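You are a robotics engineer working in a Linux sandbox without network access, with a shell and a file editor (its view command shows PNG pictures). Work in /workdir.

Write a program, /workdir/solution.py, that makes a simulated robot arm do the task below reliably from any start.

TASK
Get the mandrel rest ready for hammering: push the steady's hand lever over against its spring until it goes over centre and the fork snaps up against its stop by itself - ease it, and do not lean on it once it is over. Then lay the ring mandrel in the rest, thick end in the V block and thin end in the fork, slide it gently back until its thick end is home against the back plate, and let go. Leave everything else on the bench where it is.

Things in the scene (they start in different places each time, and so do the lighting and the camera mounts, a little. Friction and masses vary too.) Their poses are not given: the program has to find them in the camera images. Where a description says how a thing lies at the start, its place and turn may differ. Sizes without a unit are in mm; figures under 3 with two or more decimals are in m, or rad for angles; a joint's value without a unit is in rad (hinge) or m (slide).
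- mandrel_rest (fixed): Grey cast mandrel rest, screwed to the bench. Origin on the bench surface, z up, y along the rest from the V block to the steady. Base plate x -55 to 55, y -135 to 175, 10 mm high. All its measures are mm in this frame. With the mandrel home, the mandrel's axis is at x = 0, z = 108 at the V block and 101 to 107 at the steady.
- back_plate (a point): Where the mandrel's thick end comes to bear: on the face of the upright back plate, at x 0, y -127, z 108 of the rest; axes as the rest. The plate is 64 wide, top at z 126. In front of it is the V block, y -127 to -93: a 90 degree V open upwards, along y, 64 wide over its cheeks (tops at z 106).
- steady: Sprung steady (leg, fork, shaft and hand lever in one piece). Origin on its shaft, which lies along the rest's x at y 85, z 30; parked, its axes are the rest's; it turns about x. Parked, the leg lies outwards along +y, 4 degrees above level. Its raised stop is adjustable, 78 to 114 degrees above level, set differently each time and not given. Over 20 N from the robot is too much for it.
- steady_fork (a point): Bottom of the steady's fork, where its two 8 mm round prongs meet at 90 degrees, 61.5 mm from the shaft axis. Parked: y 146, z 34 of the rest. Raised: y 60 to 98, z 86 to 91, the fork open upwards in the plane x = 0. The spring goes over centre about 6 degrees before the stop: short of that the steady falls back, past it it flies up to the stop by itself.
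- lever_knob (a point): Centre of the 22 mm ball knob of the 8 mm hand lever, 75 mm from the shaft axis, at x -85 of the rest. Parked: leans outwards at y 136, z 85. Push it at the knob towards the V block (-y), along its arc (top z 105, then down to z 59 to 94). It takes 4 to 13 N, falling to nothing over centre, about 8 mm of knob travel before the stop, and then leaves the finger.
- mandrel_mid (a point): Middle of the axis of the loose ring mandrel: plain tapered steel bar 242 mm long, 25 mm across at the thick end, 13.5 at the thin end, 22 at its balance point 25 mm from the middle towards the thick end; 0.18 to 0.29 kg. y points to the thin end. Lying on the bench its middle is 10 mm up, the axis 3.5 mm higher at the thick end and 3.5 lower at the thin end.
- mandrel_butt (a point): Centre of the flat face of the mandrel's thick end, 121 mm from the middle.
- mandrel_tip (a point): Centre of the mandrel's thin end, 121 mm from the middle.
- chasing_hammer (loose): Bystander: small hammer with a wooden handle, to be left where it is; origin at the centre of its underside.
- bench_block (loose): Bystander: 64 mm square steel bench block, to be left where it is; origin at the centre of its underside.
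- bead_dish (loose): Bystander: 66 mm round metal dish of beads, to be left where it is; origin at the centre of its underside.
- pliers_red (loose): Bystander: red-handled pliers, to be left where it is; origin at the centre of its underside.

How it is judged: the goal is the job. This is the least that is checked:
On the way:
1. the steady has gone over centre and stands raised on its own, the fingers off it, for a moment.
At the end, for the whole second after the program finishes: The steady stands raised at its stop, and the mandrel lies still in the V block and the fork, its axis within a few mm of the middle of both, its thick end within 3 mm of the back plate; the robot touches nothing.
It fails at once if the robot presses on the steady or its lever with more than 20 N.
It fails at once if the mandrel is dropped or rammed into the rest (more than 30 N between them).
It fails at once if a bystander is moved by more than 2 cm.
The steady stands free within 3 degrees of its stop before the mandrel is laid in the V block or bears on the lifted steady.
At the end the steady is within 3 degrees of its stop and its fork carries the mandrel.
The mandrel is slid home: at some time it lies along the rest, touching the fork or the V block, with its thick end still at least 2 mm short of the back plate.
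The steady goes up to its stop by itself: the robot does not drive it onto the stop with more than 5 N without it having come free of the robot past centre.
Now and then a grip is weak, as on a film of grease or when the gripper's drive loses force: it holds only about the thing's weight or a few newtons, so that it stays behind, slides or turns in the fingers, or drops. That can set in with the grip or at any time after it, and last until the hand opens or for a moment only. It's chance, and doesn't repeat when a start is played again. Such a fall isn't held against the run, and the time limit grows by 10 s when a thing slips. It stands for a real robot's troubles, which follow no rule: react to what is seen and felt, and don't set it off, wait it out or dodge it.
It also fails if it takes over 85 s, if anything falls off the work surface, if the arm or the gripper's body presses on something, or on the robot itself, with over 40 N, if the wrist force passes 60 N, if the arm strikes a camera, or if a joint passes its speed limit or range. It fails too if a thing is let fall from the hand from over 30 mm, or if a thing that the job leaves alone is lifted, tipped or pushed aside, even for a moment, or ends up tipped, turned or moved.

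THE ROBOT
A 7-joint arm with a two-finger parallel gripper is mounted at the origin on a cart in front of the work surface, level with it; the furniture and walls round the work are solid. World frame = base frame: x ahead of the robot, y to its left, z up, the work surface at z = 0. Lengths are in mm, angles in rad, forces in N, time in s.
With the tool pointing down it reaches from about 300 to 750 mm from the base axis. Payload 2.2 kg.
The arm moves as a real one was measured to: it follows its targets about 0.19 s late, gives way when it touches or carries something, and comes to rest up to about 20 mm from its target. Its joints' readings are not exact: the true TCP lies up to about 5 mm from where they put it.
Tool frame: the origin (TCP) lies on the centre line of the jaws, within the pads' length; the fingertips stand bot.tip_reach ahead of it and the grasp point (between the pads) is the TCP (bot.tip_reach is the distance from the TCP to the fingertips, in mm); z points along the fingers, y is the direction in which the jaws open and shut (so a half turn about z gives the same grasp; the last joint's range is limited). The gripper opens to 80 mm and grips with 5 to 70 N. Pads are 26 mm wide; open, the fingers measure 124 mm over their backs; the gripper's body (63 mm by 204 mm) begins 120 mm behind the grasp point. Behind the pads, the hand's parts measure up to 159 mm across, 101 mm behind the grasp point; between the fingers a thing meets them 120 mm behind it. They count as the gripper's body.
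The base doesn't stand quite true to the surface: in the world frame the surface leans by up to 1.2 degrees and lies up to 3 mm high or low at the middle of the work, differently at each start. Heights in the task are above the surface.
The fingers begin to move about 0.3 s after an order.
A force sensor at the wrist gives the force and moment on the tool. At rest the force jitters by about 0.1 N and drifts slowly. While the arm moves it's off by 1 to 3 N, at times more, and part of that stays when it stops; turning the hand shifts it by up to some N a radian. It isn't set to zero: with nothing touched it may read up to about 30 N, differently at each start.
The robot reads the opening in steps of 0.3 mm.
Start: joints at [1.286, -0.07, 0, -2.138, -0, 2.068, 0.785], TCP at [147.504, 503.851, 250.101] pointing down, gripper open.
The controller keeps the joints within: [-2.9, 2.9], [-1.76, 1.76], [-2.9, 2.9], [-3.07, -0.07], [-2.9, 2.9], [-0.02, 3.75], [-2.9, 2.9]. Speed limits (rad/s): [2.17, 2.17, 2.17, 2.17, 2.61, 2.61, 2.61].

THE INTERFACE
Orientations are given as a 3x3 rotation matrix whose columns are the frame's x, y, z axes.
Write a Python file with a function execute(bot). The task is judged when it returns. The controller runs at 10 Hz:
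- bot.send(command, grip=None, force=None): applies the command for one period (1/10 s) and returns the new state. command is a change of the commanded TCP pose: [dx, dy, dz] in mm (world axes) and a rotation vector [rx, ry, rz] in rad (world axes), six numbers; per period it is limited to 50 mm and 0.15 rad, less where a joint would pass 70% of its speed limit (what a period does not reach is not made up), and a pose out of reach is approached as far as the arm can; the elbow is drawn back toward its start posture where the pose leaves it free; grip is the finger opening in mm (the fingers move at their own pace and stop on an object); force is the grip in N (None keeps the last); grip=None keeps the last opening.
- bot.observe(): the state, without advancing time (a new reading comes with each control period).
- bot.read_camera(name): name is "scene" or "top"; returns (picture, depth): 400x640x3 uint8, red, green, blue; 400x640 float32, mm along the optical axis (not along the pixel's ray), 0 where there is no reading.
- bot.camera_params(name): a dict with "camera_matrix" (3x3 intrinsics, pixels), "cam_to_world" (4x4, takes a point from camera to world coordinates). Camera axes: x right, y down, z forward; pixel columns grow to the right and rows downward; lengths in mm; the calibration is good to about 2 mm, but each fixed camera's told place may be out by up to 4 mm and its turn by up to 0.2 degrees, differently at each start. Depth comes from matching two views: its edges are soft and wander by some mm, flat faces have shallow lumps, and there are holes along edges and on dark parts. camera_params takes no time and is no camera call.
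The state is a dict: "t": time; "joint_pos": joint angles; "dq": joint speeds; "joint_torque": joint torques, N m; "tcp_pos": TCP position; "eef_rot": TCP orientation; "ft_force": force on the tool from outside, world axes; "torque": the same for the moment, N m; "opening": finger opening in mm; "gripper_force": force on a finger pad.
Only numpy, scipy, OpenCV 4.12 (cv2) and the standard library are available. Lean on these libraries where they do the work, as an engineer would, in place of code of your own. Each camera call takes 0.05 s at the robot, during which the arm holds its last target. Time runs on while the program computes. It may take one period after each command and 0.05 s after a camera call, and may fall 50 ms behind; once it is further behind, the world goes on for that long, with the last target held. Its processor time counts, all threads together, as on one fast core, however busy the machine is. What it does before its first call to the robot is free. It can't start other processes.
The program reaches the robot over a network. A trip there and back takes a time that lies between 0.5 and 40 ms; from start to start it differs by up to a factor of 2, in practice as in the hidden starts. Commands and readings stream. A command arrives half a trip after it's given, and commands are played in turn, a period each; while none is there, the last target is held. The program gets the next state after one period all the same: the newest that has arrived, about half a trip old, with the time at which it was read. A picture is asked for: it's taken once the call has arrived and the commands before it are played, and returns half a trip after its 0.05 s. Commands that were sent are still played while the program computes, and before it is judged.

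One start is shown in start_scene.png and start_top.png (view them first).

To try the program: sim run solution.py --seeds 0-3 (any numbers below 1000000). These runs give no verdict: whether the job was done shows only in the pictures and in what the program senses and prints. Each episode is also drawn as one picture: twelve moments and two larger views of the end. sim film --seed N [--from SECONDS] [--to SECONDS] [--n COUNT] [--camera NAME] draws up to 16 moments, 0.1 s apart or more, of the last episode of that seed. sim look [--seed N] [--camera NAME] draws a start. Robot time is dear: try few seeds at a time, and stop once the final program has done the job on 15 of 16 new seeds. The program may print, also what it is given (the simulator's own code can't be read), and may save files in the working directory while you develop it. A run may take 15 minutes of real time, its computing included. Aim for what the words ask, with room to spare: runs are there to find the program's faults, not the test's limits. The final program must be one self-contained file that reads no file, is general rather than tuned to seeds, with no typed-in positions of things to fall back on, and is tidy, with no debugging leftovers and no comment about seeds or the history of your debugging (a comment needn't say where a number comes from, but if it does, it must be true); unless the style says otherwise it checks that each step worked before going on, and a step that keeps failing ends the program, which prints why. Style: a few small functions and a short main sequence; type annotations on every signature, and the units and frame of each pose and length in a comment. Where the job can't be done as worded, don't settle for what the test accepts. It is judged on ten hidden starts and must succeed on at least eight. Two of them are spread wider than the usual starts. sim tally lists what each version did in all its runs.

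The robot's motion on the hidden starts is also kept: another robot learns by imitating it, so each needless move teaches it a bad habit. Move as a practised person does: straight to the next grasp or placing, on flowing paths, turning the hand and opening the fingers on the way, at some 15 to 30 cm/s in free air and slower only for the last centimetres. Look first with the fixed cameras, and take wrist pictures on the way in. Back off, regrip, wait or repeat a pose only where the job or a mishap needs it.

View /workdir/start_scene.png

View /workdir/start_top.png

```bash
cd /workdir; ls -la; sim --help; sim run --help; sim look --help; sim film --help; nproc; python3 -c "import matplotlib; print(matplotlib.__version__)"
```

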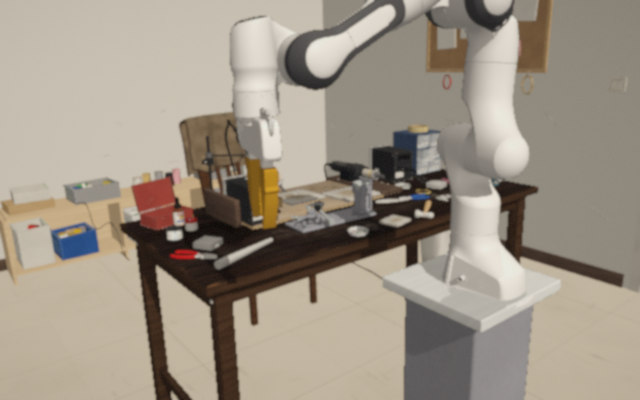

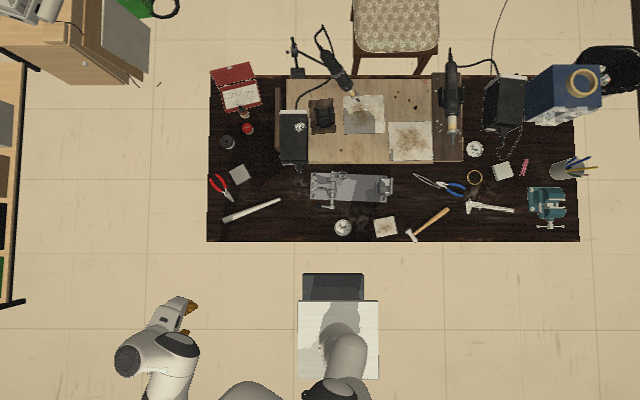

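```text
total 712
drwxr-xr-x  3 agent agent   4096 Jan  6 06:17 .
drwxr-xr-x 23 root  root    4096 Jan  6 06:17 ..
drwxr-xr-x  2 agent agent   4096 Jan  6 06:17 pics
-rw-r--r--  1 agent agent 290795 Jan  1  1970 start_scene.png
-rw-r--r--  1 agent agent 425230 Jan  1  1970 start_top.png
usage: sim [-h] {run,look,film,tally} ...

positional arguments:
  {run,look,film,tally}

options:
  -h, --help            show this help message and exit
usage: sim run [-h] [--seeds SEEDS] [--film] program

positional arguments:
  program

options:
  -h, --help     show this help message and exit
  --seeds SEEDS
  --film
usage: sim look [-h] [--seed SEED] [--camera CAMERA]

options:
  -h, --help       show this help message and exit
  --seed SEED
  --camera CAMERA
usage: sim film [-h] [--seed SEED] [--from START] [--to STOP] [--n N]
                [--camera CAMERA]

options:
  -h, --help       show this help message and exit
  --seed SEED
  --from START
  --to STOP
  --n N
  --camera CAMERA
4
Traceback (most recent call last):
  File "<string>", line 1, in <module>
    import matplotlib; print(matplotlib.__version__)
    ^^^^^^^^^^^^^^^^^
ModuleNotFoundError: No module named 'matplotlib'
```

```bash
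cd /workdir; mkdir -p data; cat > cap.py <<'E'
import numpy as np, pickle, time, os
def execute(bot):
    d={'state':bot.observe(),'tip':bot.tip_reach}
    for c in ('top','scene'):
        d[c]=[bot.read_camera(c) for _ in range(6)]
        d[c+'_p']=bot.camera_params(c)
    print(d['state'],d['tip'],d['top_p'],d['scene_p'],[a for a in dir(bot) if a[0]!='_'])
    n=len(os.listdir('/workdir/data'))
    pickle.dump(d,open('/workdir/data/c%d.pkl'%time.time_ns(),'wb'))
E
time sim run cap.py --seeds 0-7; ls data pics
```

```text
seed 0: ran (1.95 s)
  peaks (forces smoothed over 0.04 s; joint_speed as a share of its limit): {'wrist_N': 0.07, 'joint_speed': 0.0}
  printed:
    {'t': 0.0, 'joint_pos': array([ 1.28599049e+00, -6.30902050e-02,  1.81942573e-05, -2.13789780e+00,
           -3.35855745e-07,  2.06795865e+00,  7.85018055e-01]), 'dq': array([-0.00094572, -0.00112367, -0.00053598,  0.00034124,  0.00109563,
            0.00151832, -0.00010573]), 'joint_torque': array([-1.12273278e-01, -2.91775983e+01, -1.53038398e-01,  2.32407915e+01,
            5.60882293e-01,  2.55187863e+00, -4.88764712e-04]), 'tcp_pos': array([147.3589603 , 503.36895541, 246.46861132]), 'eef_rot': array([[ 2.80964281e-01,  9.59716299e-01, -1.92283878e-03],
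           [ 9.59693787e-01, -2.80970861e-01, -6.57343805e-03],
           [-6.84889731e-03,  1.56486640e-06, -9.99976546e-01]]), 'ft_force': array([ 2.59134557,  4.80714033, -8.04089682]), 'torque': array([ 0.11960234, -0.16153611, -0.06095434]), 'gripper_force': 0.0, 'opening': 80.52000000000001} 19.0 {'camera_matrix': array([[353.66153725,   0.        , 320.77106163],
           [  0.        , 353.66153725, 198.51903086],
           [  0.        ,   0.        ,   1.        ]]), 'cam_to_world': array([[ 4.10846181e-03, -9.98494947e-01,  5.46896892e-02,
             4.71632451e+02],
           [-9.99946984e-01, -3.58574521e-03,  9.65256024e-03,
             5.65333051e+01],
           [-9.44192933e-03, -5.47264470e-02, -9.98456742e-01,
             1.40543915e+03],
           [ 0.00000000e+00,  0.00000000e+00,  0.00000000e+00,
             1.00000000e+00]])} {'camera_matrix': array([[517.3522429 ,   0.        , 318.00715236],
           [  0.        , 517.3522429 , 203.13063537],
           [  0.        ,   0.        ,   1.        ]]), 'cam_to_world': array([[-6.17877155e-01, -2.00932202e-01,  7.60167134e-01,
            -7.34092188e+02],
           [-7.85502779e-01,  2.00571276e-01, -5.85454138e-01,
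             9.95432213e+02],
           [-3.48311028e-02, -9.58852133e-01, -2.81761212e-01,
             5.47442429e+02],
           [ 0.00000000e+00,  0.00000000e+00,  0.00000000e+00,
             1.00000000e+00]])} ['IKError', 'camera_params', 'observe', 'read_camera', 'send', 'tip_reach']
seed 1: ran (1.99 s)
  peaks (forces smoothed over 0.04 s; joint_speed as a share of its limit): {'wrist_N': 0.05, 'joint_speed': 0.0}
  printed:
    {'t': 0.0, 'joint_pos': array([ 1.28600185e+00, -6.30308360e-02, -6.57942958e-06, -2.13789351e+00,
            3.11342820e-06,  2.06799306e+00,  7.84995152e-01]), 'dq': array([-0.00093155, -0.00038051,  0.00092975,  0.00105816,  0.00036574,
            0.00074447,  0.00059901]), 'joint_torque': array([-4.64046510e-01, -2.87365569e+01, -5.15335402e-01,  2.33743269e+01,
            5.71547249e-01,  2.59557795e+00, -4.92581927e-04]), 'tcp_pos': array([147.36673352, 503.37368711, 246.44241604]), 'eef_rot': array([[ 2.80956657e-01,  9.59718511e-01, -1.93313897e-03],
           [ 9.59695872e-01, -2.80963307e-01, -6.59194758e-03],
           [-6.86955524e-03, -3.17393457e-06, -9.99976404e-01]]), 'ft_force': array([ 0.66794957, -4.70643742, -2.07679019]), 'torque': array([-0.04885173,  0.00285903, -0.04857447]), 'gripper_force': 0.0, 'opening': 80.52000000000001} 19.0 {'camera_matrix': array([[353.66153725,   0.        , 320.77106163],
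           [  0.        , 353.66153725, 198.51903086],
           [  0.        ,   0.        ,   1.        ]]), 'cam_to_world': array([[-1.92511305e-02, -9.99720495e-01,  1.37231718e-02,
             4.96581952e+02],
           [-9.99776532e-01,  1.91286828e-02, -8.99881756e-03,
             6.22660199e+01],
           [ 8.73379615e-03, -1.38933425e-02, -9.99865339e-01,
             1.40040396e+03],
           [ 0.00000000e+00,  0.00000000e+00,  0.00000000e+00,
             1.00000000e+00]])} {'camera_matrix': array([[517.3522429 ,   0.        , 318.00715236],
           [  0.        , 517.3522429 , 203.13063537],
           [  0.        ,   0.        ,   1.        ]]), 'cam_to_world': array([[-5.98962361e-01, -2.35125808e-01,  7.65480205e-01,
            -7.09897293e+02],
           [-8.00750578e-01,  1.68071203e-01, -5.74935285e-01,
             1.01986412e+03],
           [ 6.52694445e-03, -9.57323313e-01, -2.88945451e-01,
             5.57881216e+02],
           [ 0.00000000e+00,  0.00000000e+00,  0.00000000e+00,
             1.00000000e+00]])} ['IKError', 'camera_params', 'observe', 'read_camera', 'send', 'tip_reach']
seed 2: ran (1.96 s)
  peaks (forces smoothed over 0.04 s; joint_speed as a share of its limit): {'wrist_N': 0.04, 'joint_speed': 0.0}
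  printed:
    {'t': 0.0, 'joint_pos': array([ 1.28601755e+00, -6.30891944e-02,  6.33208649e-06, -2.13790113e+00,
           -9.56033636e-06,  2.06799748e+00,  7.85002814e-01]), 'dq': array([ 0.00075192, -0.00027088,  0.00074433, -0.00106846,  0.00062487,
            0.00046802,  0.00015708]), 'joint_torque': array([-2.61970554e-02, -2.92722133e+01, -7.78744956e-02,  2.32127960e+01,
            5.65759086e-01,  2.54403671e+00, -1.69948910e-02]), 'tcp_pos': array([147.35594861, 503.38022587, 246.46988219]), 'eef_rot': array([[ 2.80930886e-01,  9.59726109e-01, -1.90598475e-03],
           [ 9.59703809e-01, -2.80937351e-01, -6.54243027e-03],
           [-6.81440346e-03,  8.78990513e-06, -9.99976782e-01]]), 'ft_force': array([-0.1952987 , -1.69178309, -6.93338697]), 'torque': array([ 0.05530351,  0.10479013, -0.02924616]), 'gripper_force': 0.0, 'opening': 80.52000000000001} 19.0 {'camera_matrix': array([[353.66153725,   0.        , 320.77106163],
           [  0.        , 353.66153725, 198.51903086],
           [  0.        ,   0.        ,   1.        ]]), 'cam_to_world': array([[-2.90827601e-02, -9.98049398e-01,  5.52412254e-02,
             4.52896037e+02],
           [-9.99418124e-01,  3.00190147e-02,  1.61948262e-02,
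             3.43779576e+01],
           [-1.78215237e-02, -5.47380916e-02, -9.98341692e-01,
             1.42536203e+03],
           [ 0.00000000e+00,  0.00000000e+00,  0.00000000e+00,
             1.00000000e+00]])} {'camera_matrix': array([[517.3522429 ,   0.        , 318.00715236],
           [  0.        , 517.3522429 , 203.13063537],
           [  0.        ,   0.        ,   1.        ]]), 'cam_to_world': array([[-6.04071206e-01, -2.21484572e-01,  7.65534168e-01,
            -7.40233037e+02],
           [-7.96864924e-01,  1.80179439e-01, -5.76664255e-01,
             9.91947307e+02],
           [-1.02112814e-02, -9.58373598e-01, -2.85334498e-01,
             5.52375646e+02],
           [ 0.00000000e+00,  0.00000000e+00,  0.00000000e+00,
             1.00000000e+00]])} ['IKError', 'camera_params', 'observe', 'read_camera', 'send', 'tip_reach']
seed 3: ran (1.97 s)
  peaks (forces smoothed over 0.04 s; joint_speed as a share of its limit): {'wrist_N': 0.06, 'joint_speed': 0.0}
  printed:
    {'t': 0.0, 'joint_pos': array([ 1.28602338e+00, -6.30821385e-02, -8.60802348e-05, -2.13790054e+00,
            1.86400619e-05,  2.06798240e+00,  7.85006453e-01]), 'dq': array([ 1.83827080e-04,  5.73450415e-04, -3.00935395e-04, -1.98718195e-04,
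           -9.51299548e-05,  1.19643780e-04,  3.29359794e-05]), 'joint_torque': array([ 4.96664956e-01, -2.91798603e+01,  4.70031231e-01,  2.32191624e+01,
            5.78279081e-01,  2.55851515e+00, -1.31565700e-04]), 'tcp_pos': array([147.39176603, 503.3647364 , 246.46515751]), 'eef_rot': array([[ 2.81030125e-01,  9.59696982e-01, -1.94198220e-03],
           [ 9.59674600e-01, -2.81036834e-01, -6.55433814e-03],
           [-6.83594706e-03, -2.17045273e-05, -9.99976634e-01]]), 'ft_force': array([2.30659023, 0.07702903, 0.38397645]), 'torque': array([ 8.75890387e-05, -3.63095445e-02, -2.38249209e-02]), 'gripper_force': 0.0, 'opening': 80.52000000000001} 19.0 {'camera_matrix': array([[353.66153725,   0.        , 320.77106163],
           [  0.        , 353.66153725, 198.51903086],
           [  0.        ,   0.        ,   1.        ]]), 'cam_to_world': array([[-1.24603109e-02, -9.98233965e-01,  5.80834893e-02,
             4.45207490e+02],
           [-9.99871799e-01,  1.30228287e-02,  9.31618441e-03,
             4.54382217e+01],
           [-1.00561430e-02, -5.79599604e-02, -9.98268259e-01,
             1.41782884e+03],
           [ 0.00000000e+00,  0.00000000e+00,  0.00000000e+00,
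             1.00000000e+00]])} {'camera_matrix': array([[517.3522429 ,   0.        , 318.00715236],
           [  0.        , 517.3522429 , 203.13063537],
           [  0.        ,   0.        ,   1.        ]]), 'cam_to_world': array([[-5.94587378e-01, -2.13639598e-01,  7.75128358e-01,
            -7.40058480e+02],
           [-8.04001258e-01,  1.49690257e-01, -5.75477892e-01,
             1.00768583e+03],
           [ 6.91570264e-03, -9.65376066e-01, -2.60770443e-01,
             5.26429238e+02],
           [ 0.00000000e+00,  0.00000000e+00,  0.00000000e+00,
             1.00000000e+00]])} ['IKError', 'camera_params', 'observe', 'read_camera', 'send', 'tip_reach']
seed 4: ran (1.98 s)
  peaks (forces smoothed over 0.04 s; joint_speed as a share of its limit): {'wrist_N': 0.05, 'joint_speed': 0.0}
  printed:
    {'t': 0.0, 'joint_pos': array([ 1.28600488e+00, -6.30272158e-02,  6.21471841e-06, -2.13787385e+00,
            5.45929070e-06,  2.06798617e+00,  7.84981598e-01]), 'dq': array([-3.11983002e-04, -8.49115467e-04, -6.39242419e-04,  4.11303742e-04,
            2.78982514e-04, -1.01862096e-04, -9.91111869e-05]), 'joint_torque': array([-3.14108449e-01, -2.87390983e+01, -3.81058938e-01,  2.33671606e+01,
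            5.58740977e-01,  2.61267500e+00, -2.05806764e-02]), 'tcp_pos': array([147.35995335, 503.38157345, 246.44900805]), 'eef_rot': array([[ 2.80929584e-01,  9.59726439e-01, -1.93167139e-03],
           [ 9.59703863e-01, -2.80936225e-01, -6.58285013e-03],
           [-6.86041179e-03, -4.51514749e-06, -9.99976467e-01]]), 'ft_force': array([-5.83845841, -0.56682583, -1.72091852]), 'torque': array([ 0.01638146,  0.17243598, -0.05164838]), 'gripper_force': 0.0, 'opening': 80.52000000000001} 19.0 {'camera_matrix': array([[353.66153725,   0.        , 320.77106163],
           [  0.        , 353.66153725, 198.51903086],
           [  0.        ,   0.        ,   1.        ]]), 'cam_to_world': array([[-3.15241208e-02, -9.98470831e-01,  4.54117714e-02,
             4.91607764e+02],
           [-9.99443892e-01,  3.09956316e-02, -1.22954003e-02,
             6.41646556e+01],
           [ 1.08690320e-02, -4.57741193e-02, -9.98892684e-01,
             1.40075375e+03],
           [ 0.00000000e+00,  0.00000000e+00,  0.00000000e+00,
             1.00000000e+00]])} {'camera_matrix': array([[517.3522429 ,   0.        , 318.00715236],
           [  0.        , 517.3522429 , 203.13063537],
           [  0.        ,   0.        ,   1.        ]]), 'cam_to_world': array([[-6.05738213e-01, -2.44196653e-01,  7.57264294e-01,
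            -7.16039764e+02],
           [-7.95485974e-01,  1.65732552e-01, -5.82867727e-01,
             1.02419025e+03],
           [ 1.68310036e-02, -9.55458380e-01, -2.94645552e-01,
             5.72535575e+02],
           [ 0.00000000e+00,  0.00000000e+00,  0.00000000e+00,
             1.00000000e+00]])} ['IKError', 'camera_params', 'observe', 'read_camera', 'send', 'tip_reach']
seed 5: ran (1.97 s)
  peaks (forces smoothed over 0.04 s; joint_speed as a share of its limit): {'wrist_N': 0.05, 'joint_speed': 0.0}
  printed:
    {'t': 0.0, 'joint_pos': array([ 1.28600726e+00, -6.31076564e-02,  3.42091136e-06, -2.13792242e+00,
            7.50300176e-06,  2.06796663e+00,  7.84978028e-01]), 'dq': array([-0.00044372, -0.00084593,  0.00049754,  0.00056974,  0.00074312,
           -0.00192243, -0.00066364]), 'joint_torque': array([-1.43563915e-01, -2.93410614e+01, -1.98226912e-01,  2.31762206e+01,
            5.52009569e-01,  2.53579724e+00,  6.00047518e-03]), 'tcp_pos': array([147.35450793, 503.3638342 , 246.46707641]), 'eef_rot': array([[ 2.80927507e-01,  9.59727050e-01, -1.93010259e-03],
           [ 9.59704559e-01, -2.80934137e-01, -6.57046210e-03],
           [-6.84808192e-03, -6.50472121e-06, -9.99976552e-01]]), 'ft_force': array([ 1.02788707, -5.62790872, -1.1265142 ]), 'torque': array([-0.3266446 , -0.10396582,  0.24388842]), 'gripper_force': 0.0, 'opening': 80.52000000000001} 19.0 {'camera_matrix': array([[353.66153725,   0.        , 320.77106163],
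           [  0.        , 353.66153725, 198.51903086],
           [  0.        ,   0.        ,   1.        ]]), 'cam_to_world': array([[-1.85379170e-02, -9.97874916e-01,  6.24659709e-02,
             4.49499252e+02],
           [-9.99722475e-01,  1.94081144e-02,  1.33528423e-02,
             3.52664568e+01],
           [-1.45368131e-02, -6.22011011e-02, -9.97957767e-01,
             1.42568431e+03],
           [ 0.00000000e+00,  0.00000000e+00,  0.00000000e+00,
             1.00000000e+00]])} {'camera_matrix': array([[517.3522429 ,   0.        , 318.00715236],
           [  0.        , 517.3522429 , 203.13063537],
           [  0.        ,   0.        ,   1.        ]]), 'cam_to_world': array([[-6.00613994e-01, -1.98752310e-01,  7.74441960e-01,
            -7.28130833e+02],
           [-7.99115813e-01,  1.80739133e-01, -5.73364878e-01,
             1.01851669e+03],
           [-2.60143744e-02, -9.63239786e-01, -2.67380567e-01,
             5.52167226e+02],
           [ 0.00000000e+00,  0.00000000e+00,  0.00000000e+00,
             1.00000000e+00]])} ['IKError', 'camera_params', 'observe', 'read_camera', 'send', 'tip_reach']
seed 6: ran (2.0 s)
  peaks (forces smoothed over 0.04 s; joint_speed as a share of its limit): {'wrist_N': 0.04, 'joint_speed': 0.0}
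  printed:
    {'t': 0.0, 'joint_pos': array([ 1.28598951e+00, -6.30601304e-02, -3.15950782e-06, -2.13789479e+00,
           -1.32746553e-05,  2.06799911e+00,  7.84997765e-01]), 'dq': array([ 1.64080026e-05, -8.52644166e-04, -6.01690193e-04, -2.04906275e-04,
           -4.73455529e-05,  2.86431928e-04,  4.55499448e-05]), 'joint_torque': array([-4.17204246e-01, -2.88692891e+01, -4.90406847e-01,  2.33235791e+01,
            5.44571607e-01,  2.58707044e+00, -1.09109087e-02]), 'tcp_pos': array([147.37570456, 503.37501015, 246.45770721]), 'eef_rot': array([[ 2.80960297e-01,  9.59717492e-01, -1.90959789e-03],
           [ 9.59695049e-01, -2.80966786e-01, -6.56335105e-03],
           [-6.83549639e-03,  1.14094255e-05, -9.99976638e-01]]), 'ft_force': array([-2.43771212,  6.45214451,  0.70390295]), 'torque': array([0.17702485, 0.06081506, 0.0577401 ]), 'gripper_force': 0.0, 'opening': 80.52000000000001} 19.0 {'camera_matrix': array([[353.66153725,   0.        , 320.77106163],
           [  0.        , 353.66153725, 198.51903086],
           [  0.        ,   0.        ,   1.        ]]), 'cam_to_world': array([[ 2.30220017e-02, -9.99115447e-01,  3.51896392e-02,
             4.77986314e+02],
           [-9.99701796e-01, -2.27202769e-02,  8.95027139e-03,
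             3.55869187e+01],
           [-8.14283605e-03, -3.53851986e-02, -9.99340574e-01,
             1.42939535e+03],
           [ 0.00000000e+00,  0.00000000e+00,  0.00000000e+00,
             1.00000000e+00]])} {'camera_matrix': array([[517.3522429 ,   0.        , 318.00715236],
           [  0.        , 517.3522429 , 203.13063537],
           [  0.        ,   0.        ,   1.        ]]), 'cam_to_world': array([[-6.12439333e-01, -2.18630209e-01,  7.59683418e-01,
            -7.08864628e+02],
           [-7.90376612e-01,  1.87498065e-01, -5.83223187e-01,
             1.02566369e+03],
           [-1.49289636e-02, -9.57624826e-01, -2.87631394e-01,
             5.82984906e+02],
           [ 0.00000000e+00,  0.00000000e+00,  0.00000000e+00,
             1.00000000e+00]])} ['IKError', 'camera_params', 'observe', 'read_camera', 'send', 'tip_reach']
seed 7: ran (1.98 s)
  peaks (forces smoothed over 0.04 s; joint_speed as a share of its limit): {'wrist_N': 0.04, 'joint_speed': 0.0}
  printed:
    {'t': 0.0, 'joint_pos': array([ 1.28599376e+00, -6.30992044e-02, -2.91471464e-05, -2.13792721e+00,
            5.60900859e-06,  2.06796948e+00,  7.84997328e-01]), 'dq': array([ 0.00015996,  0.00076854,  0.00081662, -0.00118895, -0.00010562,
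            0.00035069, -0.00038538]), 'joint_torque': array([ 1.50463863e-01, -2.93822756e+01,  6.66959107e-02,  2.31999280e+01,
            5.59422403e-01,  2.51730667e+00, -1.60032798e-04]), 'tcp_pos': array([147.37736713, 503.35522112, 246.46067552]), 'eef_rot': array([[ 2.80989277e-01,  9.59708960e-01, -1.93369775e-03],
           [ 9.59686401e-01, -2.80995930e-01, -6.58023573e-03],
           [-6.85847239e-03, -6.76775682e-06, -9.99976480e-01]]), 'ft_force': array([ 1.36686552, -4.52111767,  0.48000129]), 'torque': array([-0.10564189, -0.02339234,  0.02390124]), 'gripper_force': 0.0, 'opening': 80.52000000000001} 19.0 {'camera_matrix': array([[353.66153725,   0.        , 320.77106163],
           [  0.        , 353.66153725, 198.51903086],
           [  0.        ,   0.        ,   1.        ]]), 'cam_to_world': array([[-1.68502700e-02, -9.98887215e-01,  4.40499690e-02,
             4.62131320e+02],
           [-9.99803259e-01,  1.63718811e-02, -1.11984676e-02,
             4.80356389e+01],
           [ 1.04648253e-02, -4.42299997e-02, -9.98966563e-01,
             1.39681039e+03],
           [ 0.00000000e+00,  0.00000000e+00,  0.00000000e+00,
             1.00000000e+00]])} {'camera_matrix': array([[517.3522429 ,   0.        , 318.00715236],
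           [  0.        , 517.3522429 , 203.13063537],
           [  0.        ,   0.        ,   1.        ]]), 'cam_to_world': array([[-6.02804658e-01, -1.86788245e-01,  7.75716892e-01,
            -7.52686972e+02],
           [-7.97271320e-01,  1.79250609e-01, -5.76391933e-01,
             9.97796722e+02],
           [-3.13844880e-02, -9.65908573e-01, -2.56974013e-01,
             5.36798178e+02],
           [ 0.00000000e+00,  0.00000000e+00,  0.00000000e+00,
             1.00000000e+00]])} ['IKError', 'camera_params', 'observe', 'read_camera', 'send', 'tip_reach']
8 run
data:
c1799216276290353900.pkl
c1799216276302189839.pkl
c1799216276545067335.pkl
c1799216276689781446.pkl
c1799216303875148876.pkl
c1799216304559896335.pkl
c1799216305279499192.pkl
c1799216307492412910.pkl

pics:

real	0m55.077s
user	0m0.041s
sys	0m0.020s
```

```bash
cd /workdir; cat > common.py <<'E'
import numpy as np, pickle, glob, cv2
def load():
    D=[pickle.load(open(f,'rb')) for f in sorted(glob.glob('/workdir/data/c*.pkl'))]
    return D
def cloud(dep,p):
    K=p['camera_matrix'];T=p['cam_to_world']
    v,u=np.mgrid[:dep.shape[0],:dep.shape[1]]
    P=np.stack([(u-K[0,2])/K[0,0]*dep,(v-K[1,2])/K[1,1]*dep,dep],-1)
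    return P@T[:3,:3].T+T[:3,3]
def col(z,lo=-10,hi=130):
    return cv2.applyColorMap(np.clip((z-lo)/(hi-lo)*255,0,255).astype(np.uint8),cv2.COLORMAP_TURBO)
E
cat > v1.py <<'E'
from common import *
D=load()
rows=[]
for d in D:
    print(d['top_p']['cam_to_world'][:3,3])
    im=np.mean([a[0] for a in d['top']],0).astype(np.uint8)[...,::-1]
    dep=d['top'][0][1]
    z=col(cloud(dep,d['top_p'])[...,2]);z[dep==0]=0
    s=np.s_[140:265,190:480]
    rows.append(cv2.resize(np.hstack([im[s],z[s]]),None,fx=3,fy=3,interpolation=cv2.INTER_NEAREST))
cv2.imwrite('a.png',np.vstack(rows[:4]));cv2.imwrite('b.png',np.vstack(rows[4:]))
rows=[]
for d in D[:4]:
    im=np.mean([a[0] for a in d['scene']],0).astype(np.uint8)[...,::-1]
    dep=d['scene'][0][1]
    z=col(cloud(dep,d['scene_p'])[...,2]);z[dep==0]=0
    s=np.s_[160:300,160:450]
    rows.append(cv2.resize(np.hstack([im[s],z[s]]),None,fx=3,fy=3,interpolation=cv2.INTER_NEAREST))
cv2.imwrite('c.png',np.vstack(rows))
E
python3 v1.py
```

View /workdir/a.png

View /workdir/b.png

View /workdir/c.png

```text
[ 471.63245055   56.53330507 1405.43914782]
[ 452.89603715   34.37795757 1425.36202816]
[ 445.20748999   45.43822165 1417.8288373 ]
[ 496.58195214   62.26601989 1400.40395628]
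[ 449.49925213   35.26645677 1425.68430721]
[ 491.60776441   64.16465564 1400.75374822]
[ 477.98631387   35.58691866 1429.39535147]
[ 462.13132047   48.03563885 1396.81038874]
```

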